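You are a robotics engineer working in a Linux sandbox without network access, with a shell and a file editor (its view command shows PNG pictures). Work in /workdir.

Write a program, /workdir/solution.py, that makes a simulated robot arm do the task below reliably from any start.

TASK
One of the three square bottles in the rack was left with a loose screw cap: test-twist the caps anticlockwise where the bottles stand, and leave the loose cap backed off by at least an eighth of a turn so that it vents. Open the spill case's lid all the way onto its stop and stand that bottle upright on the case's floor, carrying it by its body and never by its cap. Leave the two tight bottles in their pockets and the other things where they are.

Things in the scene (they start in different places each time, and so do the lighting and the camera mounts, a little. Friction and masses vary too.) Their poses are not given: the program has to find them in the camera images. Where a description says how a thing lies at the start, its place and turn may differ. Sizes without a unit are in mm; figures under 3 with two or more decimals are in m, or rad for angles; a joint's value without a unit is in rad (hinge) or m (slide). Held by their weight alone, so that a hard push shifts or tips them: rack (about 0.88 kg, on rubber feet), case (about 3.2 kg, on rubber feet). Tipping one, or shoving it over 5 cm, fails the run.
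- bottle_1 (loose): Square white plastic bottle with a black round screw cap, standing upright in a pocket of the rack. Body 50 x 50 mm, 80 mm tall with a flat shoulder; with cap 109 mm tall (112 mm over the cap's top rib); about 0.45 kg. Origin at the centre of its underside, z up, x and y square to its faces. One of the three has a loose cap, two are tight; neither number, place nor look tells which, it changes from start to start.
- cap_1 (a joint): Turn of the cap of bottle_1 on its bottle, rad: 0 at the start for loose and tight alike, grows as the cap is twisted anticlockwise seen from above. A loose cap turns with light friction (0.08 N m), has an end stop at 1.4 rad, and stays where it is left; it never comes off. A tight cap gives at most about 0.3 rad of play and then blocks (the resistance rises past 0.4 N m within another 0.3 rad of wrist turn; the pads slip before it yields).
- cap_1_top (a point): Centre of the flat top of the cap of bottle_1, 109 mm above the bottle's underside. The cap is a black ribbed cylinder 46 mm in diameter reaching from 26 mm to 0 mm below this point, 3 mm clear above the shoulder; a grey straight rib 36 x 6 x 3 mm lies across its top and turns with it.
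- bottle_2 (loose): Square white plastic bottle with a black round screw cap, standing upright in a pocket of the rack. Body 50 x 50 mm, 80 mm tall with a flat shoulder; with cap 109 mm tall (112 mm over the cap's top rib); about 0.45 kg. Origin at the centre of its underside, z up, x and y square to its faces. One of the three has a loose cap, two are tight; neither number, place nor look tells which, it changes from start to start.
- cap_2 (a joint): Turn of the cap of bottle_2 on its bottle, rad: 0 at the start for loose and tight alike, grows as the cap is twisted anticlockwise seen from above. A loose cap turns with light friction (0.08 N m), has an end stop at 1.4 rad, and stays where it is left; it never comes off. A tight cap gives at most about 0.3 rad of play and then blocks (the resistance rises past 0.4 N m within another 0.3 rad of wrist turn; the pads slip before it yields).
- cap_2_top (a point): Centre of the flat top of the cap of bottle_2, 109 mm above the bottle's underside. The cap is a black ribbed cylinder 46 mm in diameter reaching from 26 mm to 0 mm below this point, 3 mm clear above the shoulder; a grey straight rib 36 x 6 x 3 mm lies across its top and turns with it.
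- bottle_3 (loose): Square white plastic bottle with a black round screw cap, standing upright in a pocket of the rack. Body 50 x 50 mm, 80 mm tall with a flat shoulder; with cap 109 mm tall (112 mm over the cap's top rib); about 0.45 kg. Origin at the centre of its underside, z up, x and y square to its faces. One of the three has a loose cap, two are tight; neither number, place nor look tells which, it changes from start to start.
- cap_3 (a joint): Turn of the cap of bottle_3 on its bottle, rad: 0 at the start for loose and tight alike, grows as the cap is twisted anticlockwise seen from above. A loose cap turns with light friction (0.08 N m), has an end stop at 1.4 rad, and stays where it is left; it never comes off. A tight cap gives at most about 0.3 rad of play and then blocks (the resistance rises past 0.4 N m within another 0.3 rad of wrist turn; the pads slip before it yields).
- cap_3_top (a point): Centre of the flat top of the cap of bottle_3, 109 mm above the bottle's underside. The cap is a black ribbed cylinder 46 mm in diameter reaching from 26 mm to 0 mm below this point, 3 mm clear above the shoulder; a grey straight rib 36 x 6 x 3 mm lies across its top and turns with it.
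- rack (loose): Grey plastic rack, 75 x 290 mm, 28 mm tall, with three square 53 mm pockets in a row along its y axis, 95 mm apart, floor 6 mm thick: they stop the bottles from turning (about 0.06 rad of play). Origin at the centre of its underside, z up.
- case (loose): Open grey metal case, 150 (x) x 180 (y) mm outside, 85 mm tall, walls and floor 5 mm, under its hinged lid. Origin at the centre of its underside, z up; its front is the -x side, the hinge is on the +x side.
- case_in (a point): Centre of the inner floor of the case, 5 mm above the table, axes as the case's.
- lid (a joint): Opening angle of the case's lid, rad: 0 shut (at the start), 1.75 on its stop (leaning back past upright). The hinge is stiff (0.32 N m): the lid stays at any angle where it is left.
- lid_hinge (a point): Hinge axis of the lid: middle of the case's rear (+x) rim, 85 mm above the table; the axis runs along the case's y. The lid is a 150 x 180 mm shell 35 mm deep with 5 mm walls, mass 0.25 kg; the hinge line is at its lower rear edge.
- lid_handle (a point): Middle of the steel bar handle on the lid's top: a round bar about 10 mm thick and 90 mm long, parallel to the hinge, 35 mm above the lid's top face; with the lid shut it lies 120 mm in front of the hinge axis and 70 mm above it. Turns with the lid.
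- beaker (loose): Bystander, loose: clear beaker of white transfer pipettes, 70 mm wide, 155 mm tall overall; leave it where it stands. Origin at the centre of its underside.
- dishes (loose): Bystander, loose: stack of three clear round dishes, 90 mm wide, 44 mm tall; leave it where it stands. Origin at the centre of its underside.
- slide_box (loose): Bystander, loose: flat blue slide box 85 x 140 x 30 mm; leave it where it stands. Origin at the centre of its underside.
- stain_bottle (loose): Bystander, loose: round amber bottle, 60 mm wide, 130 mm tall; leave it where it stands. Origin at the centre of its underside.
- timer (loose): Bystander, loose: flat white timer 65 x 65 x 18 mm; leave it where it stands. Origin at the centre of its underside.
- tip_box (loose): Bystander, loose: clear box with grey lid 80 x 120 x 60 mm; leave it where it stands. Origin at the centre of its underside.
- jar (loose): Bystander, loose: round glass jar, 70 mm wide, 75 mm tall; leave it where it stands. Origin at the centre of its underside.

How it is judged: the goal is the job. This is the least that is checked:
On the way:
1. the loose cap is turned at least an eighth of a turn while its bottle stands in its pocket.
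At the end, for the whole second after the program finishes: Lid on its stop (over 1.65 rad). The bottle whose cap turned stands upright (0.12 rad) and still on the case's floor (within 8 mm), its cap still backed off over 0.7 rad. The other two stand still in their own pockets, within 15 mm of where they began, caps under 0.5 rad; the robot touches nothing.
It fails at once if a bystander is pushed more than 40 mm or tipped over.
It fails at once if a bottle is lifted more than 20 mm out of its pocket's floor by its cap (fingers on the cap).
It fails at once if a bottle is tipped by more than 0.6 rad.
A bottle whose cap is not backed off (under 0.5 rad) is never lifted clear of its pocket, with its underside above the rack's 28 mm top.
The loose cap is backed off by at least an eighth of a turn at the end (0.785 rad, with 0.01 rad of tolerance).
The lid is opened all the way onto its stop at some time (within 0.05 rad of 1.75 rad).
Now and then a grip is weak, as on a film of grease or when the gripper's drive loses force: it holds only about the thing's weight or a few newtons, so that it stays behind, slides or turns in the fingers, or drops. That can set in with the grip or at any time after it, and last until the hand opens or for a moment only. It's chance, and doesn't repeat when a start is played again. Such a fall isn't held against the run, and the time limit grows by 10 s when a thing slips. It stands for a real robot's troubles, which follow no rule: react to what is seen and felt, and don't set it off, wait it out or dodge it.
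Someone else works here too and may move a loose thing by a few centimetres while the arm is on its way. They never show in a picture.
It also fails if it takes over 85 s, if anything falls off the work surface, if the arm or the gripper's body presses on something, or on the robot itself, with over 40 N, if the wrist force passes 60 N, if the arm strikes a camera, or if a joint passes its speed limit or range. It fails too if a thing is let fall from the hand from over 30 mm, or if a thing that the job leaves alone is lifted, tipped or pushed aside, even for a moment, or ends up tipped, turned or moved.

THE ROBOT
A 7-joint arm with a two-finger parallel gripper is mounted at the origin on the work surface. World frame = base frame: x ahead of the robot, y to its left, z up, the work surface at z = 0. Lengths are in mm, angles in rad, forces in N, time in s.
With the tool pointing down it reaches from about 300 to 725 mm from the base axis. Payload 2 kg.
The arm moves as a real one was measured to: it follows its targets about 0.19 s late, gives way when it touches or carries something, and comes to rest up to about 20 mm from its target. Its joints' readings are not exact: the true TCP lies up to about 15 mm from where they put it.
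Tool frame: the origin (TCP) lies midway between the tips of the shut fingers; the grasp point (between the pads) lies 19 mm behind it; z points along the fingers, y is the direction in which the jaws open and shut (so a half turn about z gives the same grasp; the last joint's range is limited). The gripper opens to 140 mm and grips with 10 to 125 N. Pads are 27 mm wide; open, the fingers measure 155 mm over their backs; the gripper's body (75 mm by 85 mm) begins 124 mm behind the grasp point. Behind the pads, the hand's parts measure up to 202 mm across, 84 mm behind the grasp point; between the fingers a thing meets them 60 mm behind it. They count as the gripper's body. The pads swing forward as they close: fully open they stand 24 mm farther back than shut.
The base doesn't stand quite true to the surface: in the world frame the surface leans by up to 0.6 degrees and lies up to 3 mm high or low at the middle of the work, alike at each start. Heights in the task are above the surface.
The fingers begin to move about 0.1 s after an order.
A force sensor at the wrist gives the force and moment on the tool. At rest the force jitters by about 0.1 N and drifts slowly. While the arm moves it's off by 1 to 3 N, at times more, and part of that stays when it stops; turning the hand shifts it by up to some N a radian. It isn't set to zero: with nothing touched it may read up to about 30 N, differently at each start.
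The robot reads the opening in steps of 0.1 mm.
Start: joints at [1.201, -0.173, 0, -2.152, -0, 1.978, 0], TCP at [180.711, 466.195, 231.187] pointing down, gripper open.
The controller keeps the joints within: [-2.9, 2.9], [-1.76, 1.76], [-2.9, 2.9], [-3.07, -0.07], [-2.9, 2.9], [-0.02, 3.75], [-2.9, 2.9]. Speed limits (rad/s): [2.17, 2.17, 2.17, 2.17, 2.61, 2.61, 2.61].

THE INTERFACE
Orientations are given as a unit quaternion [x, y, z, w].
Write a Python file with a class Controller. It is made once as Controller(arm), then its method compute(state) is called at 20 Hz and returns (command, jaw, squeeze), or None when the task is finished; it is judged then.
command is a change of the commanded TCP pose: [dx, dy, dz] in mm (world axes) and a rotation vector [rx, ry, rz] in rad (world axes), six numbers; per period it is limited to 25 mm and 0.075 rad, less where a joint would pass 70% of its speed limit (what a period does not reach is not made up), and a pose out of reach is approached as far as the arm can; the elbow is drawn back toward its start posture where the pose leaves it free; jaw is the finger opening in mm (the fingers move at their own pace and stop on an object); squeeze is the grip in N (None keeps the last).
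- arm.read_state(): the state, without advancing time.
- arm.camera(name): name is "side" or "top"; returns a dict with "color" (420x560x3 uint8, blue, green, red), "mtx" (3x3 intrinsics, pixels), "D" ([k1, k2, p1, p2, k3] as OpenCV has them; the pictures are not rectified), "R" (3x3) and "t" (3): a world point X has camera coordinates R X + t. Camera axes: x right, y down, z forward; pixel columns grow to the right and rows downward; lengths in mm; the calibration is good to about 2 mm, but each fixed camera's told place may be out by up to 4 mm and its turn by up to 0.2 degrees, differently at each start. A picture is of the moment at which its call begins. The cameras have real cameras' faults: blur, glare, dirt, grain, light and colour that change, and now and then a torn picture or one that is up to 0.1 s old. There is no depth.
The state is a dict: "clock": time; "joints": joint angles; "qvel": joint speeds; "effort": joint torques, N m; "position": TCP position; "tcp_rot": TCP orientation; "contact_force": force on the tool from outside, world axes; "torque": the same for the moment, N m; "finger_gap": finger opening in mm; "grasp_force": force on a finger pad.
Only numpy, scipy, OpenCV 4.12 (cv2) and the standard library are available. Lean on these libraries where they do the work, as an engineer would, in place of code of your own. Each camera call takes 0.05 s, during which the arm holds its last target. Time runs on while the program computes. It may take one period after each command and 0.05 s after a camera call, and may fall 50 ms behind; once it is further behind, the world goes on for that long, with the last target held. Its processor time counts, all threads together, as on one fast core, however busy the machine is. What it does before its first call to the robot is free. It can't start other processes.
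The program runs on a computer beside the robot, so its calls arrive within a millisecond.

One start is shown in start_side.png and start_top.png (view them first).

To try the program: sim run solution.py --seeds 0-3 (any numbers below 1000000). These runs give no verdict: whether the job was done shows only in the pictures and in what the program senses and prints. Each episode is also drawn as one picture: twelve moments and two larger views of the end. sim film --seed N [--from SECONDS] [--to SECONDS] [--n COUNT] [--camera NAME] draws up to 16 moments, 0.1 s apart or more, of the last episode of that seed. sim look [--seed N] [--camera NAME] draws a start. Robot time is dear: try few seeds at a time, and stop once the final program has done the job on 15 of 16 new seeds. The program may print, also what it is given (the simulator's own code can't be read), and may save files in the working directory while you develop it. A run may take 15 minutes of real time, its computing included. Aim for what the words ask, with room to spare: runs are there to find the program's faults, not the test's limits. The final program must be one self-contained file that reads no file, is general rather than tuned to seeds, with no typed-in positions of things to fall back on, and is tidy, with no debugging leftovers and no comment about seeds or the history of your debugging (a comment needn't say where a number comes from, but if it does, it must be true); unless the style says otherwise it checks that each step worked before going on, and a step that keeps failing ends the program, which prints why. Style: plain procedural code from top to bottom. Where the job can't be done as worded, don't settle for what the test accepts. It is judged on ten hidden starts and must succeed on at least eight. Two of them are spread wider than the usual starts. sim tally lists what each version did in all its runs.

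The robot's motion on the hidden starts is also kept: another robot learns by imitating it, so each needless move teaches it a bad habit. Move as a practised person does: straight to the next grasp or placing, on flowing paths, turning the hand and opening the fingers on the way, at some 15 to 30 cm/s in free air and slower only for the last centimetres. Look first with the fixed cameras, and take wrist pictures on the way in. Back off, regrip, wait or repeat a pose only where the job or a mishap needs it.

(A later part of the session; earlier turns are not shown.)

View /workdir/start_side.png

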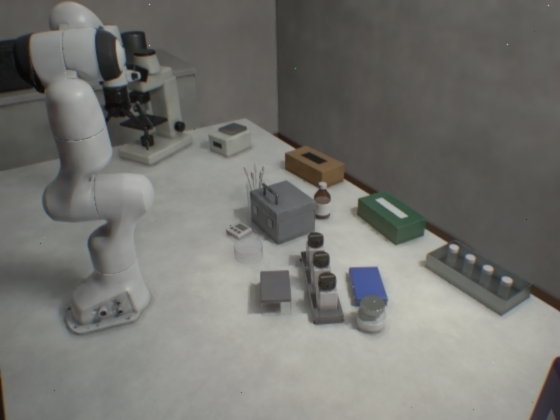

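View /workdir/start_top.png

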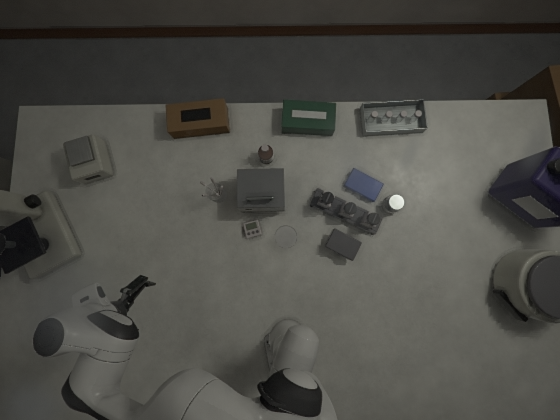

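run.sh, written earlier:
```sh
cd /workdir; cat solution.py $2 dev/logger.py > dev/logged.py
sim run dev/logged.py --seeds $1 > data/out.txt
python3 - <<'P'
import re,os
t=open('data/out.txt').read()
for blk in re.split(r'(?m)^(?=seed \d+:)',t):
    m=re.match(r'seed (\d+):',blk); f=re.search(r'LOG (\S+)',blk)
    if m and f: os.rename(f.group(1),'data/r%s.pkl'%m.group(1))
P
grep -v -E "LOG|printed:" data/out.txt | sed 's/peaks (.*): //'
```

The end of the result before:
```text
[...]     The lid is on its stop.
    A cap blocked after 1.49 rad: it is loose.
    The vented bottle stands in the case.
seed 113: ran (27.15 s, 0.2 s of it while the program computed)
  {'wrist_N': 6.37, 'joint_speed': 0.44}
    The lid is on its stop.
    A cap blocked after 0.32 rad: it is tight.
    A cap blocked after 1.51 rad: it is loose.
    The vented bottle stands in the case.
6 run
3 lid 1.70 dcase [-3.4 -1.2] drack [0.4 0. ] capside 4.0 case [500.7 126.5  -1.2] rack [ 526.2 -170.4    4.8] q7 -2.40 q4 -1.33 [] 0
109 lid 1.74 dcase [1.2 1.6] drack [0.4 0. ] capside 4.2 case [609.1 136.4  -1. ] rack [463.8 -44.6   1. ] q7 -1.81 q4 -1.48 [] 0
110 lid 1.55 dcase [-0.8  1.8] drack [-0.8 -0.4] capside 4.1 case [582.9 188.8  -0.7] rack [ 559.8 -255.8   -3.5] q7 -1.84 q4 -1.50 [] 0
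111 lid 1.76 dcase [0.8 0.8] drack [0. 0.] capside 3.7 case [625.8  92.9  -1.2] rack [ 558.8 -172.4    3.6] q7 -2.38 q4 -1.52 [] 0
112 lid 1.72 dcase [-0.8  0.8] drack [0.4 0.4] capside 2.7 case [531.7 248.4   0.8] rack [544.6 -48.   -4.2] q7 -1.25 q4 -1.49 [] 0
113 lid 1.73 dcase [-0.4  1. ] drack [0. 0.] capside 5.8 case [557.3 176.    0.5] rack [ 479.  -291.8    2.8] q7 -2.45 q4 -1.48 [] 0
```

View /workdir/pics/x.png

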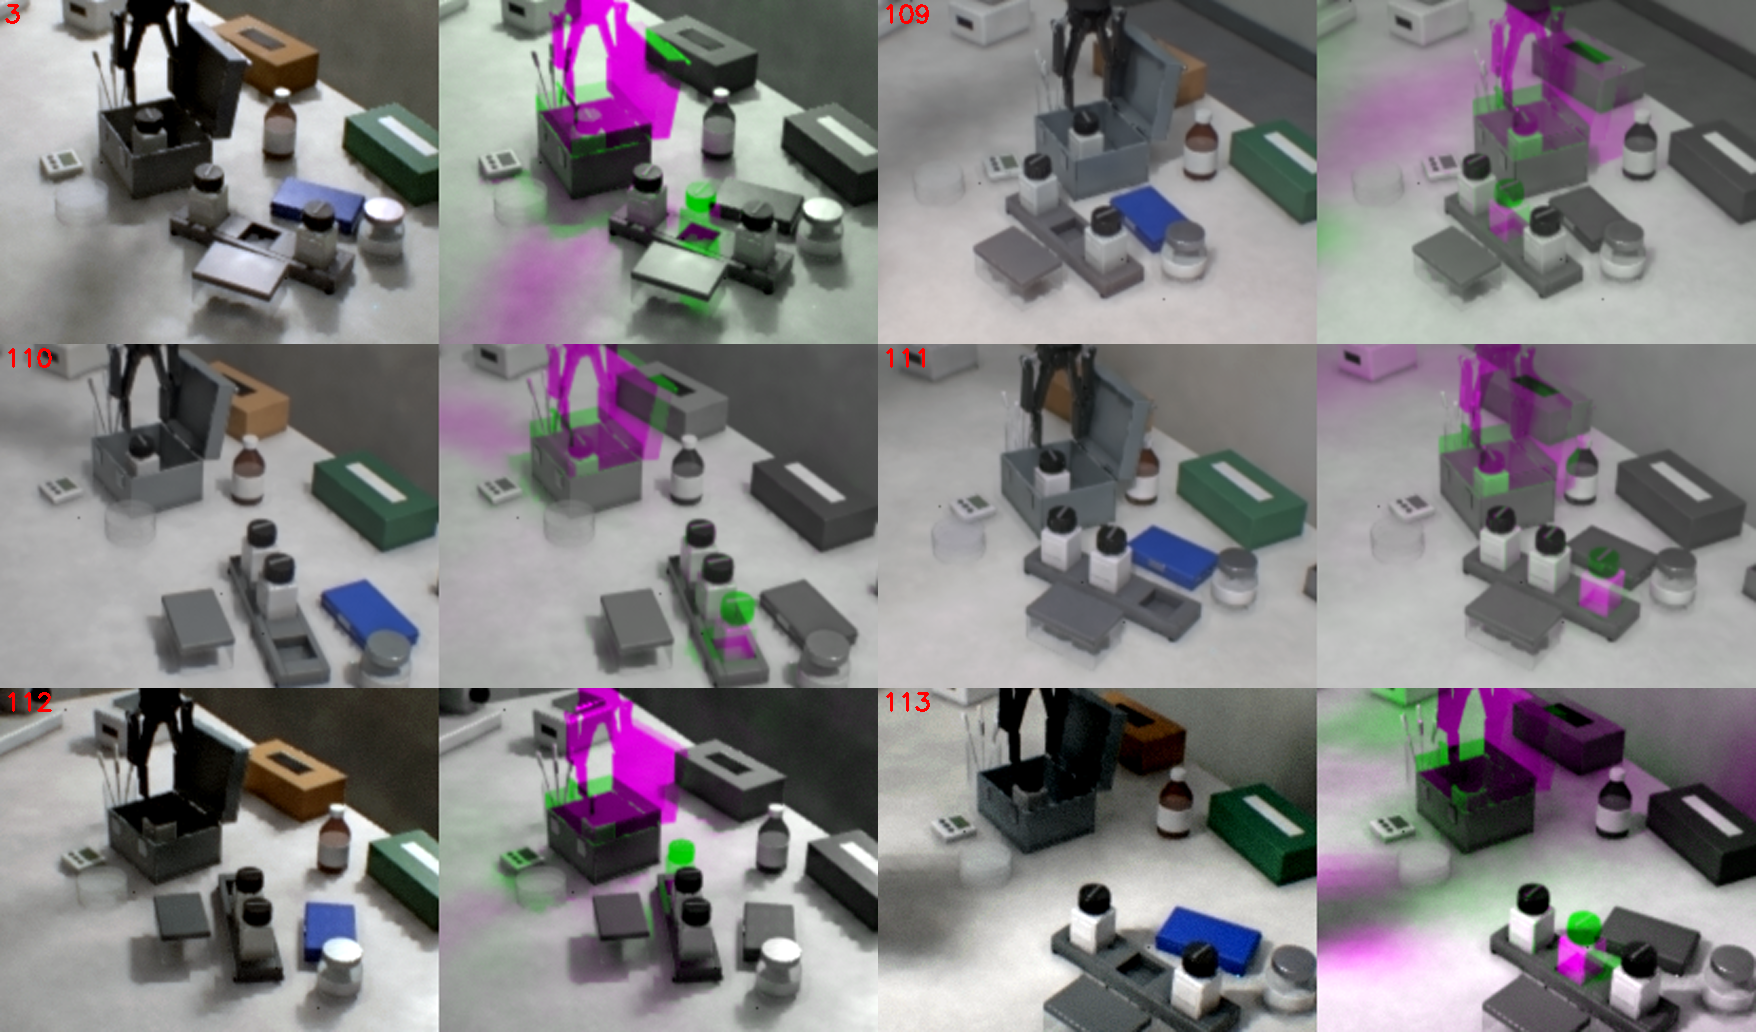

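```bash
cd /workdir; cat > /tmp/h.py <<'E'
import sys,pickle; sys.path.insert(0,'/workdir')
from solution import *
np.set_printoptions(precision=1,suppress=True,linewidth=200)
def project(v,X):
    a=(X-v.eye)@v.KR.T; return a[...,:2]/a[...,2:]
rows=[]
for s in (110,111):
    log,pics=pickle.load(open(f'/workdir/data/r{s}.pkl','rb'));pose=log[0]['things']['case'][0];row=[]
    for i,a in ((2,0),(-2,1.75),(0,0),(-1,1.75)):
        c=pics[i][2];v=make_view([c]);u=project(v,to_world(pose,[100,-30,110])).round()
        im=cv2.resize(cv2.normalize(cv2.getRectSubPix(c['color'],(85,101),tuple(u)),None,0,255,32),None,fx=5,fy=5,interpolation=cv2.INTER_CUBIC)
        P=np.vstack([sights_of(case_shape(a),pose,[v])[0][1][0]]+[on_lid(HANDLE,a)+[0,y,0] for y in range(-45,46,15)])
        for p in project(v,to_world(pose,P)): cv2.circle(im,tuple(((p-u+[42.5,50.5])*5-.5).round().astype(int)),1,(0,0,255),-1)
        row.append(im)
    rows.append(np.hstack(row))
cv2.imwrite('/workdir/pics/x.png',np.vstack(rows))
for s in (3,105,106,107,108,109,110,111,112,113):
    log,_=pickle.load(open(f'/workdir/data/r{s}.pkl','rb'));i=max(i for i,l in enumerate(log) if 'swing_lid' in l['names'])
    print(s,log[i]['names'][-2],np.diff([l['pose'][0] for l in log[i-5:i+4]]),np.array([(l['st']['torque'][1]-log[i+30]['st']['torque'][1])/.24 for l in log[i-4:i+16]]))
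E
python3 /tmp/h.py
```

View /workdir/pics/x.png

```text
3 pull_lid [0.9 0.9 1.  1.2 1.6 0.9 0.  0. ] [ 3.6  3.2  3.3  3.6  3.3 11.1 11.4 10.6 -0.8 -0.8 -0.8 -0.2 -0.9 -0.9 -1.  -0.9 -0.8 -0.8 -0.8 -1.2]
105 push_lid [ 0.5  0.8  1.1  1.3  1.4  0.6 -0.2 -0. ] [ 2.6  2.6  2.5  2.5  2.5  5.6  5.4  5.3  4.  -0.3 -0.1 -0.1  1.1 -0.1  0.2  0.1  0.2 -0.   0.2  0.2]
106 pull_lid [ 1.   1.1  1.1  1.2  1.1  0.7 -0.1 -0.1] [ 3.2  3.2  3.3  3.3  3.7  8.5  7.3  5.3  0.2 -0.3 -0.3  0.1 -0.4 -0.4 -0.5 -0.4 -0.3 -0.2 -0.2 -0.2]
107 push_lid [ 0.9  1.1  1.3  1.4  1.5  0.9 -0.1 -0.1] [ 2.5  2.5  2.4  2.3  2.3  5.4  5.5  4.8  3.1 -0.4 -0.2 -0.2  1.  -0.   0.1 -0.  -0.1 -0.3 -0.4 -0.1]
108 pull_lid [ 0.9  1.1  1.1  1.1  0.5  0.   0.  -0. ] [ 4.   3.9  3.9  7.8 10.2 11.  10.7 10.7 -0.4 -0.3 -0.3 -0.2 -0.3 -0.4 -0.5 -0.5 -0.4 -0.3 -0.1 -0.1]
109 push_lid [ 1.   1.2  1.4  1.5  1.5  1.3 -0.  -0.2] [ 2.6  2.5  2.5  2.4  2.4  5.3  5.8  5.2  3.1 -0.5 -0.8 -0.1  0.1  1.5  0.1  0.2  0.  -0.1 -0.4 -0.7]
110 push_lid [ 0.7  1.   1.2  1.4  1.5  0.6 -0.2 -0.1] [ 3.1  2.9  3.   2.9  2.9  6.1  6.   5.9  4.  -0.  -0.2  0.4  0.5  1.8  0.5  0.8  0.6  0.4  0.3  0.4]
111 push_lid [ 0.8  1.   1.2  1.3  1.4  0.8 -0.2 -0.1] [4.  4.  3.9 3.9 3.8 7.1 7.2 6.6 4.5 0.8 0.8 1.4 1.5 3.  1.7 1.7 1.5 1.2 0.9 0.9]
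112 push_lid [ 0.4  0.5  0.8  1.1  1.2  0.8 -0.1 -0.1] [3.2 3.2 3.2 3.2 3.2 6.  6.2 5.9 4.1 0.2 0.1 0.6 0.8 1.9 0.8 1.  0.9 0.7 0.7 0.8]
113 push_lid [ 0.6  0.8  1.1  1.3  1.4  1.  -0.1 -0.2] [ 2.6  2.6  2.6  2.6  2.4  5.4  5.9  5.3  3.4 -0.3 -0.5  0.   0.2  1.5  0.1  0.4  0.2 -0.  -0.3 -0.3]
```

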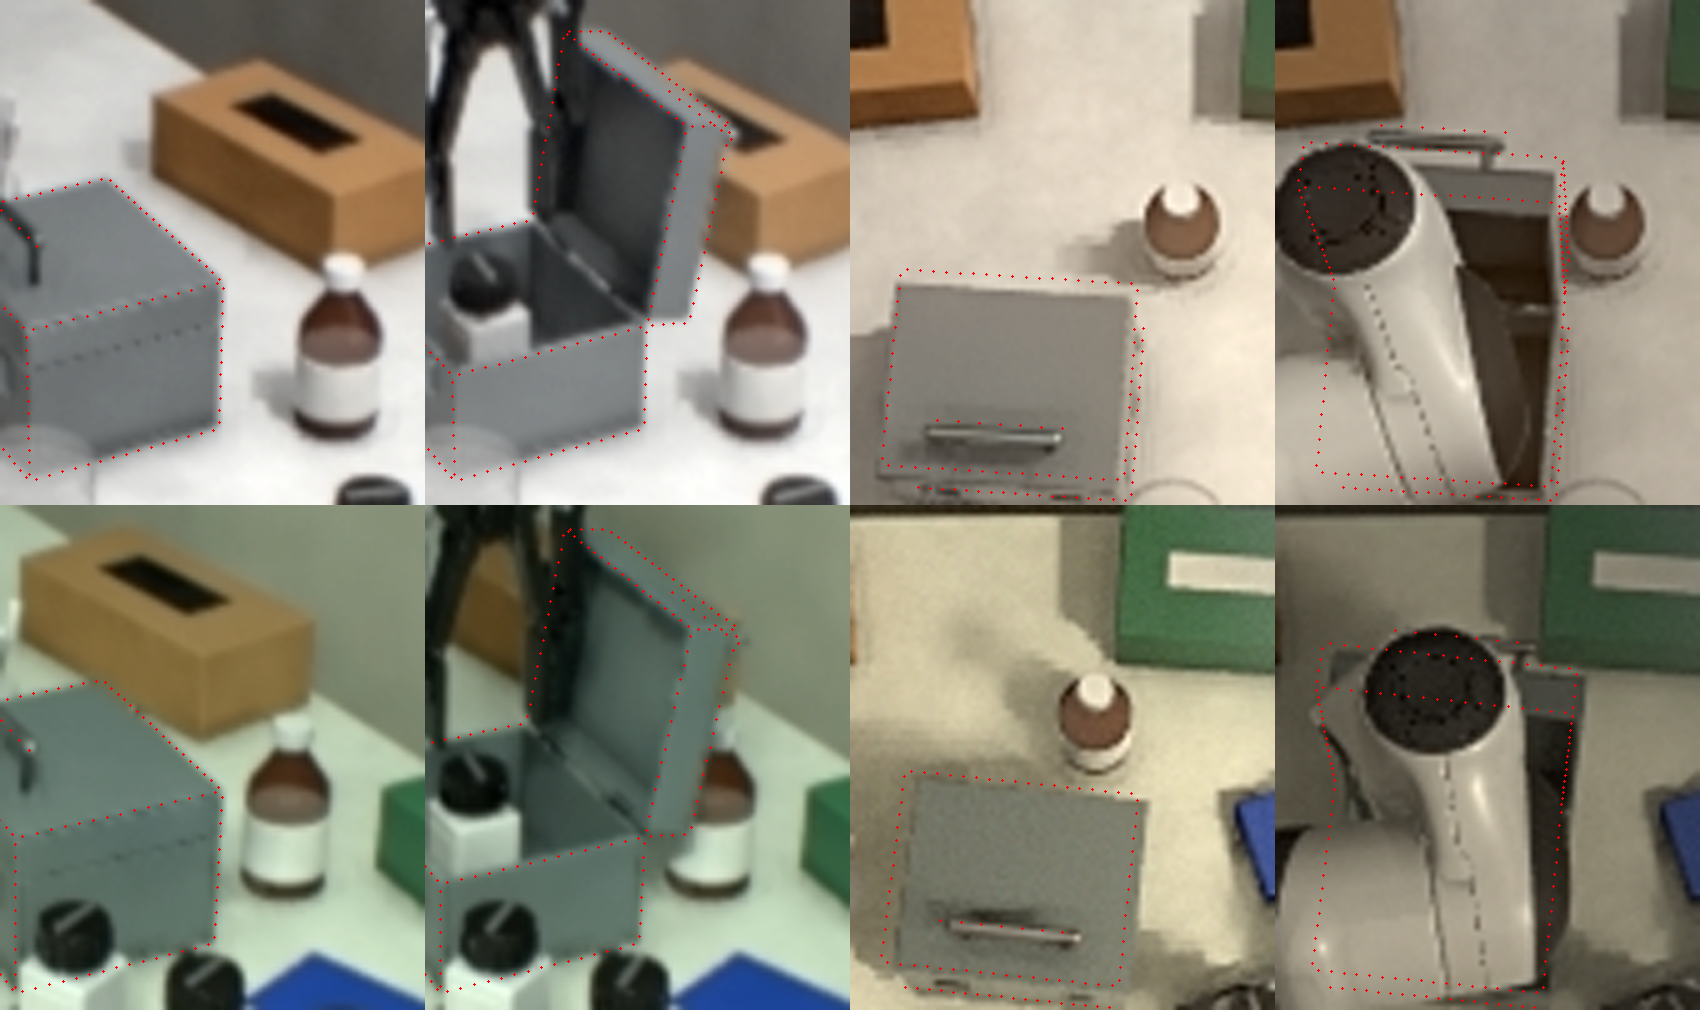

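```bash
cd /workdir; PYTHONPATH=dev python3 - <<'E'
from ed import rep,between
rep("    start, unloaded = robot.pose, side_force(robot)\n","    start = robot.pose\n    unloaded = robot.force_before_grip if gripping else side_force(robot)\n")
rep("[5, 8.5, 14]","[5.5, 8.5, 14]")
rep("score < 0.45","score < 0.35")
rep('''    """point runs along the path towards goal; sent is the arm's target; offset is seen less read position."""''','''    """The robot's running record.

    point runs along the strokes towards goal, and sent is the target that the arm has been given for it.
    offset is where the side camera, looking along sight, sees the fingertips less where the joints put them.
    """''')
rep('''        correction = np.clip(2.0 * (point - 0.12 * velocity + 0.004 * speeding_up - robot.pose), -limit, limit)
''','''        due = point - 0.12 * velocity + 0.004 * speeding_up  # the hand follows a little late
        correction = np.clip(2.0 * (due - robot.pose), -limit, limit)
''')
E
awk 'length>120' solution.py; grep -n -i -E "dbg|seed|open\(" solution.py
cat > dev/final.sh <<'E'
cd /workdir; sim run solution.py --seeds $1 > data/out.txt; grep -v -E "printed:|drawn" data/out.txt | sed 's/peaks (.*): //'
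python3 - <<'P'
import re,cv2,numpy as np
T=[]
for s,f in re.findall(r'seed (\d+) drawn, picture: (\S+)',open('data/out.txt').read()):
    im=cv2.imread(f);t=np.hstack([im[755:1045,160:480],im[755:1045,780:1080]]);t=cv2.resize(t,None,fx=1.4,fy=1.4,interpolation=cv2.INTER_CUBIC);t=cv2.normalize(t,None,0,255,32);cv2.putText(t,s,(4,22),0,.8,(0,0,255),2);T.append(t)
cv2.imwrite('pics/x.png',np.vstack([np.hstack(T[i:i+2]) for i in range(0,len(T),2)]))
P
E
bash dev/final.sh 2000-2007
```

View /workdir/pics/x.png

```text
seed 2000: ran (29.52 s, 0.17 s of it while the program computed)
  {'wrist_N': 7.28, 'joint_speed': 0.45}
    The lid is on its stop.
    A cap blocked after 0.31 rad: it is tight.
    A cap blocked after 0.29 rad: it is tight.
    A cap blocked after 1.48 rad: it is loose.
    The vented bottle stands in the case.
seed 2001: ran (28.72 s, 0.17 s of it while the program computed)
  {'wrist_N': 10.54, 'joint_speed': 0.44}
    The lid is on its stop.
    A cap blocked after 0.28 rad: it is tight.
    A cap blocked after 0.30 rad: it is tight.
    A cap blocked after 1.51 rad: it is loose.
    The vented bottle stands in the case.
seed 2002: ran (19.56 s, 0.21 s of it while the program computed)
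  {'wrist_N': 10.33, 'joint_speed': 0.44}
    The lid is on its stop.
    A cap blocked after 1.49 rad: it is loose.
    The vented bottle stands in the case.
seed 2003: ran (23.65 s, 0.2 s of it while the program computed)
  {'wrist_N': 7.13, 'joint_speed': 0.51}
    The lid is on its stop.
    A cap blocked after 0.30 rad: it is tight.
    A cap blocked after 1.50 rad: it is loose.
    The vented bottle stands in the case.
seed 2004: ran (19.78 s, 0.18 s of it while the program computed)
  {'wrist_N': 10.47, 'joint_speed': 0.44}
    The lid is on its stop.
    A cap blocked after 1.49 rad: it is loose.
    The vented bottle stands in the case.
seed 2005: ran (20.4 s, 0.2 s of it while the program computed)
  {'wrist_N': 6.86, 'joint_speed': 0.44}
    The lid is on its stop.
    A cap blocked after 1.49 rad: it is loose.
    The vented bottle stands in the case.
seed 2006: ran (14.23 s, 0.18 s of it while the program computed)
  {'wrist_N': 2.69, 'joint_speed': 0.32}
    The fingers did not get a firm hold.
    The fingers did not get a firm hold.
    The fingers did not get a firm hold.
    The fingers did not get a firm hold.
    The fingers did not get a firm hold.
    Stopped: the lid does not open onto its stop
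seed 2007: ran (23.39 s, 0.19 s of it while the program computed)
  {'wrist_N': 7.59, 'joint_speed': 0.45}
    The lid is on its stop.
    A cap blocked after 1.47 rad: it is loose.
    The vented bottle stands in the case.
8 run
```

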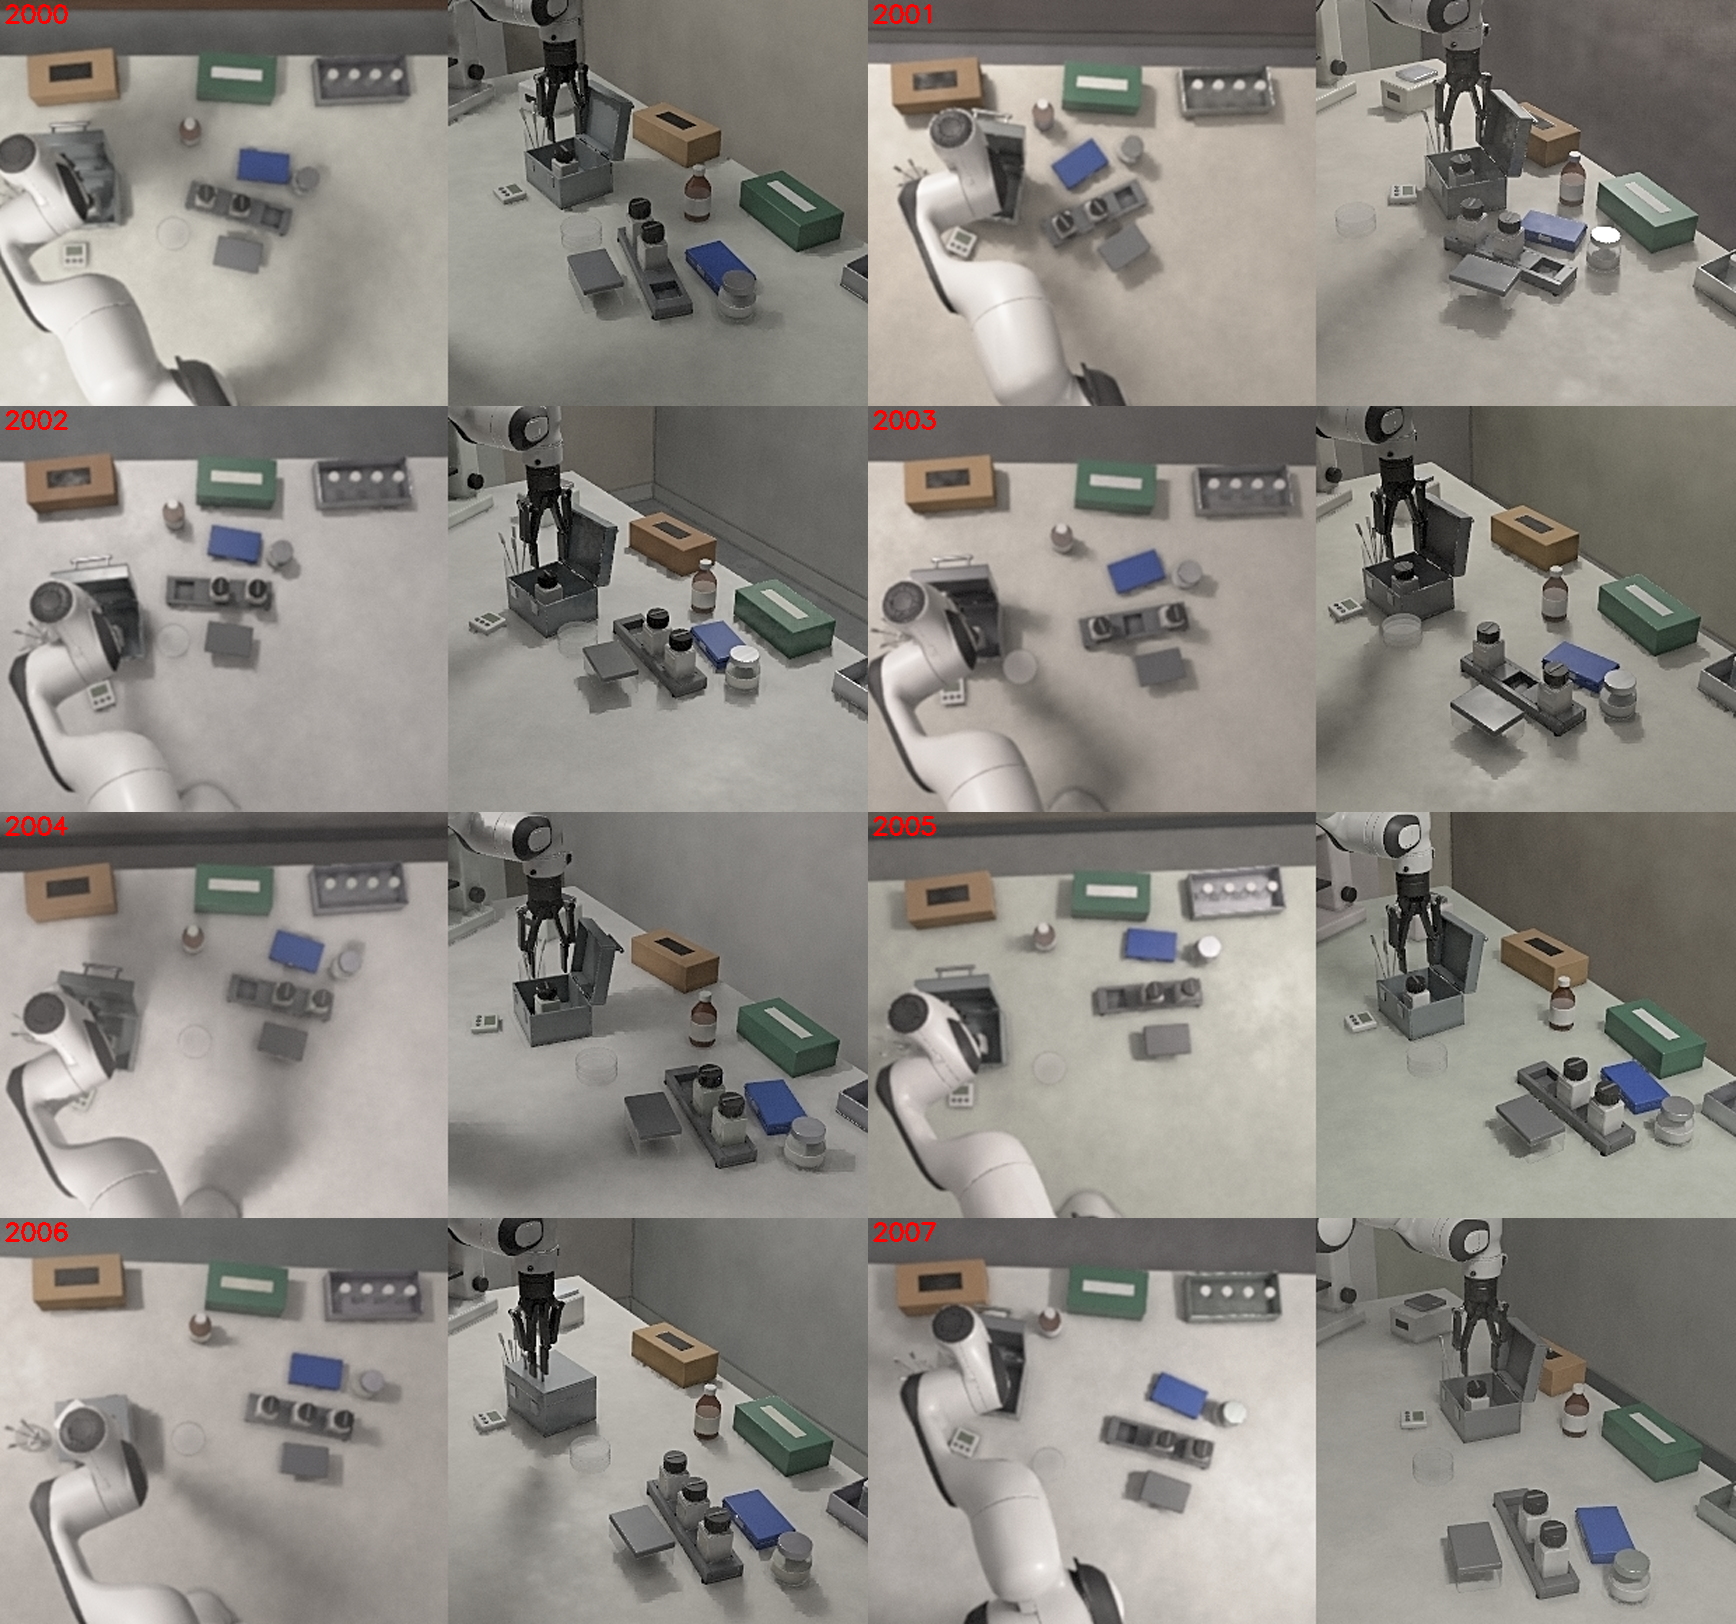

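```bash
cd /workdir; echo "TRIES=-1" > /tmp/one.py; bash dev/run.sh 2006 /tmp/one.py; cat > /tmp/h.py <<'E'
import sys,pickle; sys.path.insert(0,'/workdir')
from solution import *
def project(v,X):
    a=(X-v.eye)@v.KR.T; return a[...,:2]/a[...,2:]
log,pics=pickle.load(open(f'/workdir/data/r2006.pkl','rb'));pose=log[0]['things']['case'][0];row=[]
print(log[0]['things'],log[0]['offset'],log[-1]['offset'])
for i in (0,2,7):
    c=pics[i][2];v=make_view([c]);u=project(v,to_world(pose,[0,0,70])).round()
    im=cv2.resize(cv2.normalize(cv2.getRectSubPix(c['color'],(111,111),tuple(u)),None,0,255,32),None,fx=5,fy=5,interpolation=cv2.INTER_CUBIC)
    for p in project(v,to_world(pose,sights_of(case_shape(0),pose,[v])[0][1][0])-(i==0)*log[0]['offset']): cv2.circle(im,tuple(((p-u+55.5)*5-.5).round().astype(int)),1,(0,0,255),-1)
    row.append(im)
cv2.imwrite('/workdir/pics/x.png',np.hstack(row))
E
python3 /tmp/h.py
```

View /workdir/pics/x.png

```text
seed 2006: ran (5.71 s, 0.21 s of it while the program computed)
  {'wrist_N': 2.59, 'joint_speed': 0.32}
    The fingers did not get a firm hold.
    Stopped: the lid does not open onto its stop
1 run
{'case': (array([4.413e+02, 1.980e+02, 8.500e-02]), np.float64(0.6763502359390259)), 'rack': (array([ 5.408e+02, -2.596e+02, -1.650e-01]), np.float64(1.1540776491165161))} [-3.4 -5.   0. ] [-5.43493497 -5.80433802 -2.92443233]
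```

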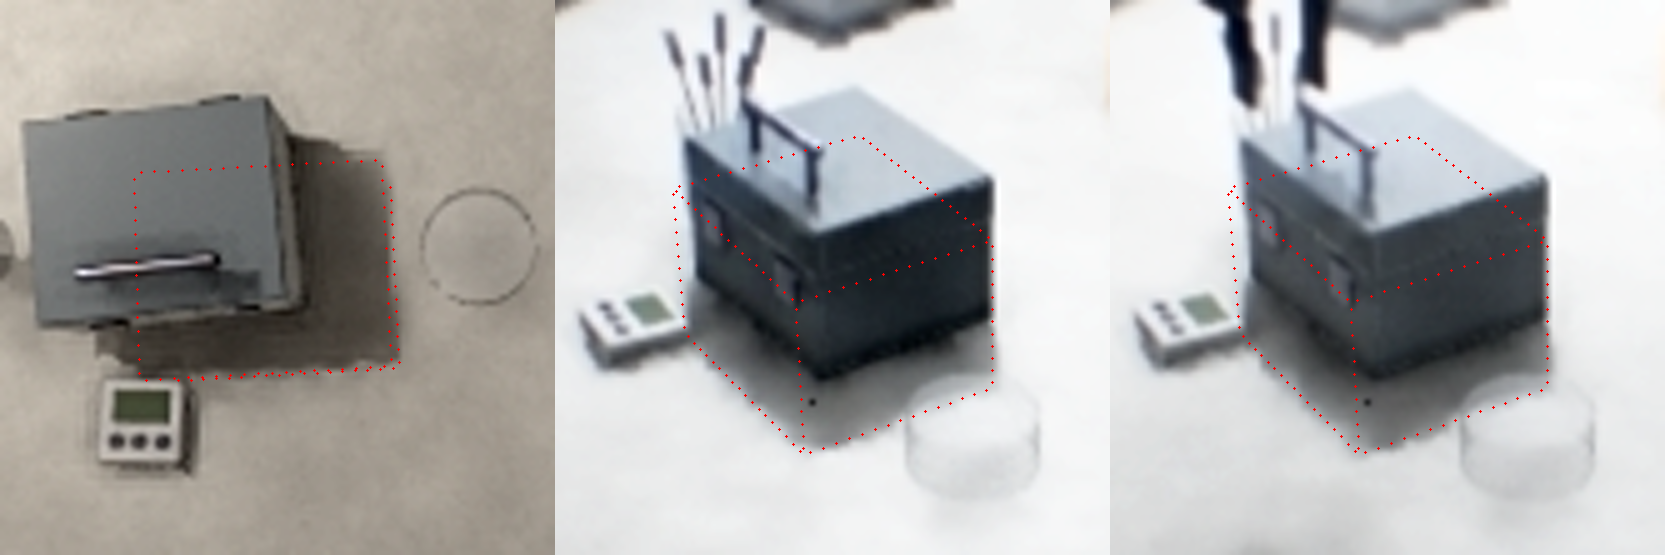

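```bash
cd /workdir; sed -i 's/range(5)/range(2)/' dev/grab.py; sim run dev/grab.py --seeds 24-59 | grep -E "seed|pkl" > data/log.txt
python3 - <<'E'
import re,os
for s,f in re.findall(r'seed (\d+):.*?(/workdir\S+pkl)',open('data/log.txt').read(),re.S): os.rename(f,'data/s%s.pkl'%s)
E
cat > dev/margin.py <<'E'
import sys,pickle,glob,numpy as np
from multiprocessing import Pool
np.set_printoptions(precision=2,suppress=True,linewidth=200)
base=open('/workdir/solution.py').read()
def variant(k):
    s=base
    if 'h' in k:
        s=s.replace("BLACK, GREY, WHITE = 0, 1, 2","BLACK, GREY, WHITE, STEEL = 0, 1, 2, 3").replace("5 if tone == BLACK","3 if tone == STEEL else 5 if tone == BLACK" if 'H' in k else "5 if tone in (BLACK,STEEL)")
        s=s.replace("np.sign(left - right)[keep]","(np.sign(left - right)*(np.maximum(left,right)<STEEL))[keep]").replace("else [SHUT_CASE]","else [SHUT_CASE,box(-45,0,9,96,151,159,STEEL),box(-45,38,8,8,120,150,STEEL),box(-45,-38,8,8,120,150,STEEL)]")
    if 'c' in k: s=s.replace("0.15, 0.5)","0.15, 1.0)")
    if 'u' in k: s=s.replace("0.85 * brighter, np.where(brighter, 0.15","0.65 * brighter, np.where(brighter, 0.35")
    S={};exec(s,S);return S
KS=['','h','hH','hc','hcu','hHcu','cu'];VS={k:variant(k) for k in KS}
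def ev(f):
    d=pickle.load(open(f,'rb'));q=[p[2] for p in d[1][:4]] if '/r' in f else d['top'][:2]+d['side'][:2]
    S=VS[''];V=[S['make_view'](q[:2]),S['make_view'](q[2:])];R=S['RACK'];g=S['find']('r',R,V,220,(-.56,.56))
    (sa,a),(sb,b)=(S['refine'](S['sights_of'](R,g,[v]),g,21) for v in V);V[0].eye=V[0].eye+np.r_[(b-a)[:2],0]
    res={}
    for k,S in VS.items():
        sh=S['case_shape'](0);G=[]
        for x in range(365,750,110):
            for y in range(-385,440,110):
                p=np.array([x,y,0.]);G.append(S['search'](S['sights_of'](sh,p,V),p,S['grid'](50,10),np.arange(-3,4)*.16,True))
        G.sort(key=lambda g:-g[0])
        res[k]=[(g[0],)+S['search'](S['sights_of'](sh,g[1],V),g[1],S['grid'](12,3),np.arange(-3,4)*.03) for g in G[:12]]
    T=max(res['hHcu'],key=lambda r:r[1])[2];ok=lambda p:np.linalg.norm((p-T)[:2])<20
    return f[14:-4],[[max([r[i] for r in res[k][:6] if ok(r[2])]+[0])/max(r[i] for r in res[k] if not ok(r[2])) for k in KS] for i in (0,1)],T,np.r_[sa,sb,b-a],b
R=Pool(4).map(ev,glob.glob('/workdir/data/s*.pkl')+glob.glob('/workdir/data/r???*.pkl'))
M=np.array([r[1] for r in R]);print(len(R))
for j,k in enumerate(KS):
    for i in (0,1): o=M[:,i,j].argsort()[:6];print(k,['coarse','fine'][i],M[o,i,j],[R[n][0] for n in o])
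for i in (2,3,4): A=np.array([r[i] for r in R]);print(A.min(0),A.max(0))
E
OMP_NUM_THREADS=1 python3 dev/margin.py
```

```text
75
 coarse [0.91 1.02 1.08 1.13 1.13 1.19] ['r2006', 's44', 's2', 's48', 'r106', 's21']
 fine [0.98 1.31 1.33 1.35 1.37 1.4 ] ['r2006', 'r106', 'r102', 's33', 's39', 'r100']
h coarse [0.97 1.07 1.1  1.13 1.15 1.16] ['r2006', 's44', 's48', 's2', 'r106', 'r100']
h fine [1.09 1.36 1.39 1.42 1.48 1.5 ] ['r2006', 'r106', 'r100', 'r102', 's39', 's2']
hH coarse [0.98 1.06 1.08 1.1  1.13 1.14] ['r2006', 's33', 's48', 's44', 'r100', 'r106']
hH fine [1.16 1.38 1.39 1.47 1.47 1.53] ['r2006', 'r106', 'r100', 's48', 's40', 's33']
hc coarse [1.01 1.04 1.08 1.1  1.13 1.13] ['r2006', 's48', 'r100', 's44', 's3', 's33']
hc fine [1.23 1.4  1.4  1.44 1.54 1.57] ['r2006', 'r100', 'r106', 'r102', 's33', 's48']
hcu coarse [1.01 1.05 1.08 1.1  1.12 1.14] ['r2006', 's48', 'r100', 's44', 's12', 's3']
hcu fine [1.24 1.41 1.42 1.48 1.57 1.58] ['r2006', 'r106', 'r100', 's2', 'r102', 's52']
hHcu coarse [0.97 0.98 1.01 1.03 1.06 1.06] ['s48', 's3', 's44', 'r2006', 's28', 'r100']
hHcu fine [1.16 1.33 1.46 1.47 1.47 1.51] ['s33', 'r2006', 'r106', 's29', 's40', 's4']
cu coarse [0.   0.94 1.1  1.1  1.15 1.18] ['s44', 'r2006', 's48', 's2', 's21', 'r106']
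cu fine [0.   1.09 1.32 1.42 1.43 1.43] ['s44', 'r2006', 'r106', 'r100', 's21', 'r102']
[422.    95.    -0.19] [628.   348.     0.19]
[  0.78   0.67 -12.8  -13.8   -0.01] [ 1.37  1.51 14.6  10.6   0.01]
[ 430.2  -292.2    -0.69] [610.2  -27.2    0.53]
```

```bash
cd /workdir; python3 - <<'E'
s=open('dev/margin.py').read()
s=s.replace("KS=['','h','hH','hc','hcu','hHcu','cu']","KS=['','hc','hcw','hcwn','hcuw','hHcu']")
s=s.replace("S['grid'](12,3),np.arange(-3,4)*.03)","*((S['grid'](18,3),np.arange(-5,6)*.03) if 'w' in k else (S['grid'](12,3),np.arange(-3,4)*.03)))")
s=s.replace("    S={};exec","    if 'n' in k: s=s.replace('// 40','// 70')\n    S={};exec")
open('dev/margin.py','w').write(s)
E
OMP_NUM_THREADS=1 python3 dev/margin.py | head -10
```

```text
75
 coarse [0.91 1.02 1.08 1.13 1.13 1.19] ['r2006', 's44', 's2', 's48', 'r106', 's21']
 fine [0.98 1.31 1.33 1.35 1.37 1.4 ] ['r2006', 'r106', 'r102', 's33', 's39', 'r100']
hc coarse [1.01 1.04 1.08 1.1  1.13 1.13] ['r2006', 's48', 'r100', 's44', 's3', 's33']
hc fine [1.23 1.4  1.4  1.44 1.54 1.57] ['r2006', 'r100', 'r106', 'r102', 's33', 's48']
hcw coarse [1.01 1.04 1.08 1.1  1.13 1.13] ['r2006', 's48', 'r100', 's44', 's3', 's33']
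hcw fine [1.23 1.4  1.44 1.52 1.53 1.57] ['r2006', 'r106', 'r102', 's33', 's29', 's48']
hcwn coarse [0.98 1.03 1.06 1.09 1.15 1.16] ['r2006', 's48', 's44', 's3', 's33', 'r106']
hcwn fine [1.23 1.4  1.49 1.5  1.5  1.52] ['r2006', 'r106', 'r102', 's48', 's2', 's33']
hcuw coarse [1.01 1.05 1.08 1.1  1.12 1.14] ['r2006', 's48', 'r100', 's44', 's12', 's3']
```

```bash
cd /workdir; PYTHONPATH=dev python3 - <<'E'
from ed import rep,between
rep("BLACK, GREY, WHITE = 0, 1, 2","BLACK, GREY, WHITE, STEEL = range(4)  # steel may look darker or brighter than anything else")
rep("5 if tone == BLACK","5 if tone in (BLACK, STEEL)")
rep("    return points[keep], tangents[keep], np.sign(left - right)[keep]","    brighter = np.sign(left - right) * (left != STEEL) * (right != STEEL)\n    return points[keep], tangents[keep], brighter[keep]")
rep("SHUT_CASE = box(0, 0, 150, 180, 0, 120, GREY)","SHUT_CASE = [box(0, 0, 150, 180, 0, 120, GREY), box(-45, 0, 9, 96, 151, 159, STEEL),\n             *(box(-45, y, 8, 8, 120, 150, STEEL) for y in (-38, 38))]")
rep("else [SHUT_CASE]","else SHUT_CASE")
rep("0.15, 0.5)","0.15, 1.0)")
rep("(np.abs(signed) + unsigned).sum()","len(points)")
rep("grid(12, 3), np.arange(-3, 4) * 0.03","grid(18, 3), np.arange(-5, 6) * 0.03")
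E
sed -i 's/score < 0.45/score < 0.35/g; s/r10?.pkl/r???*.pkl/; s/\[2:4\]/[:2]/g' /tmp/sv.py; python3 /tmp/sv.py | tr '|' '\n' | sed 's/[][,]/ /g' | sort -k3 -n | sed -n '1,5p;/2006/p'
OMP_NUM_THREADS=1 python3 dev/mv.py 3 105 109 113 | cut -c1-110
python3 - <<'E'
import sys,pickle; sys.path.insert(0,'/workdir')
from solution import *
for s in (109,107,105,110,111,112,113):
  log,pics=pickle.load(open(f'/workdir/data/r{s}.pkl','rb'));cp=log[0]['things']['case'][0]
  for n,st,c in pics[4:-2]:
    l=max((l for l in log if l['st']['clock']<st['clock']-.01),key=lambda l:l['st']['clock'])
    if l['names'][-2:]==['pull_lid','let_go']: print(s,round(see_lid(SimpleNamespace(pose=cp),make_view([c]),1.11,1.27),2),end='; ')
E
bash dev/final.sh 2006,3000-3006
```

View /workdir/pics/x.png

```text
 
 r102  0.85  0.69  0.94 1.23  474. 324.  
r100  0.98  0.75  1.04 1.16  599. 186.  
 s33  1.01  0.76  1.06 1.25  459. 234.  
 s14  0.91  0.8  0.92 1.13  609. 167.  
 r2006  1.09  0.87  1.17 1.10  480. 273.  
3 pull_ min 0.84 11ms .... .... .... .... .... .... 
3 cap_i min 0.98 12ms .... .... .... .... .... .... .... .... .... .... .... .... 
3 carry min 0.81 9ms .... .... ..X. XXXX X... .... .... 
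105 pull_ min 0.83 10ms .... .... .... .... .... .... 
105 cap_i min 0.97 11ms .... .... .... .... .... .... 
105 carry min 0.69 10ms .... .... XXXX XXXX XXXX XXXX XXXX 
109 pull_ min 0.80 10ms .... .... .... .... .... .... 
109 cap_i min 0.88 12ms .... .... .... .... .... .... .... .... .... .... 
109 carry min 0.96 9ms XXXX XXXX XXXX -.XX ..X. X.X. XXXX 
113 pull_ min 0.73 9ms .... .... .... .... .... .... 
113 cap_i min 0.89 11ms .... .... .... .... .... .... .... .... .... .... .... 
113 carry min 0.74 10ms .... .... .... .... .... .... .... 
109 1.23; 107 1.23; 105 1.23; 110 1.23; 111 1.23; 112 1.19; 113 1.23; seed 2006: ran (28.01 s, 0.31 s of it while the program computed)
  {'wrist_N': 6.59, 'joint_speed': 0.43}
    The lid is on its stop.
    A cap blocked after 0.32 rad: it is tight.
    A cap blocked after 0.31 rad: it is tight.
    A cap blocked after 1.49 rad: it is loose.
    The vented bottle stands in the case.
seed 3000: ran (29.96 s, 0.31 s of it while the program computed)
  {'wrist_N': 8.71, 'joint_speed': 0.44}
    The lid is on its stop.
    A cap blocked after 0.31 rad: it is tight.
    A cap blocked after 0.31 rad: it is tight.
    A cap blocked after 1.48 rad: it is loose.
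    The vented bottle stands in the case.
seed 3001: ran (22.17 s, 0.28 s of it while the program computed)
  {'wrist_N': 7.29, 'joint_speed': 0.44}
    The lid is on its stop.
    A cap blocked after 1.49 rad: it is loose.
    The vented bottle stands in the case.
seed 3002: ran (26.78 s, 0.28 s of it while the program computed)
  {'wrist_N': 7.73, 'joint_speed': 0.45}
    The lid is on its stop.
    A cap blocked after 0.31 rad: it is tight.
    A cap blocked after 1.49 rad: it is loose.
    The vented bottle stands in the case.
seed 3003: ran (23.43 s, 0.33 s of it while the program computed)
  {'wrist_N': 7.08, 'joint_speed': 0.44}
    The lid is on its stop.
    A cap blocked after 1.49 rad: it is loose.
    The vented bottle stands in the case.
seed 3004: ran (19.65 s, 0.3 s of it while the program computed)
  {'wrist_N': 10.16, 'joint_speed': 0.44}
    The lid is on its stop.
    A cap blocked after 1.49 rad: it is loose.
    The vented bottle stands in the case.
seed 3005: ran (26.99 s, 0.29 s of it while the program computed)
  {'wrist_N': 7.23, 'joint_speed': 0.44}
    The lid is on its stop.
    A cap blocked after 0.31 rad: it is tight.
    A cap blocked after 1.48 rad: it is loose.
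    The vented bottle stands in the case.
seed 3006: ran (27.17 s, 0.33 s of it while the program computed)
  {'wrist_N': 6.95, 'joint_speed': 0.45}
    The lid is on its stop.
    A cap blocked after 0.32 rad: it is tight.
    A cap blocked after 1.48 rad: it is loose.
    The vented bottle stands in the case.
8 run
```

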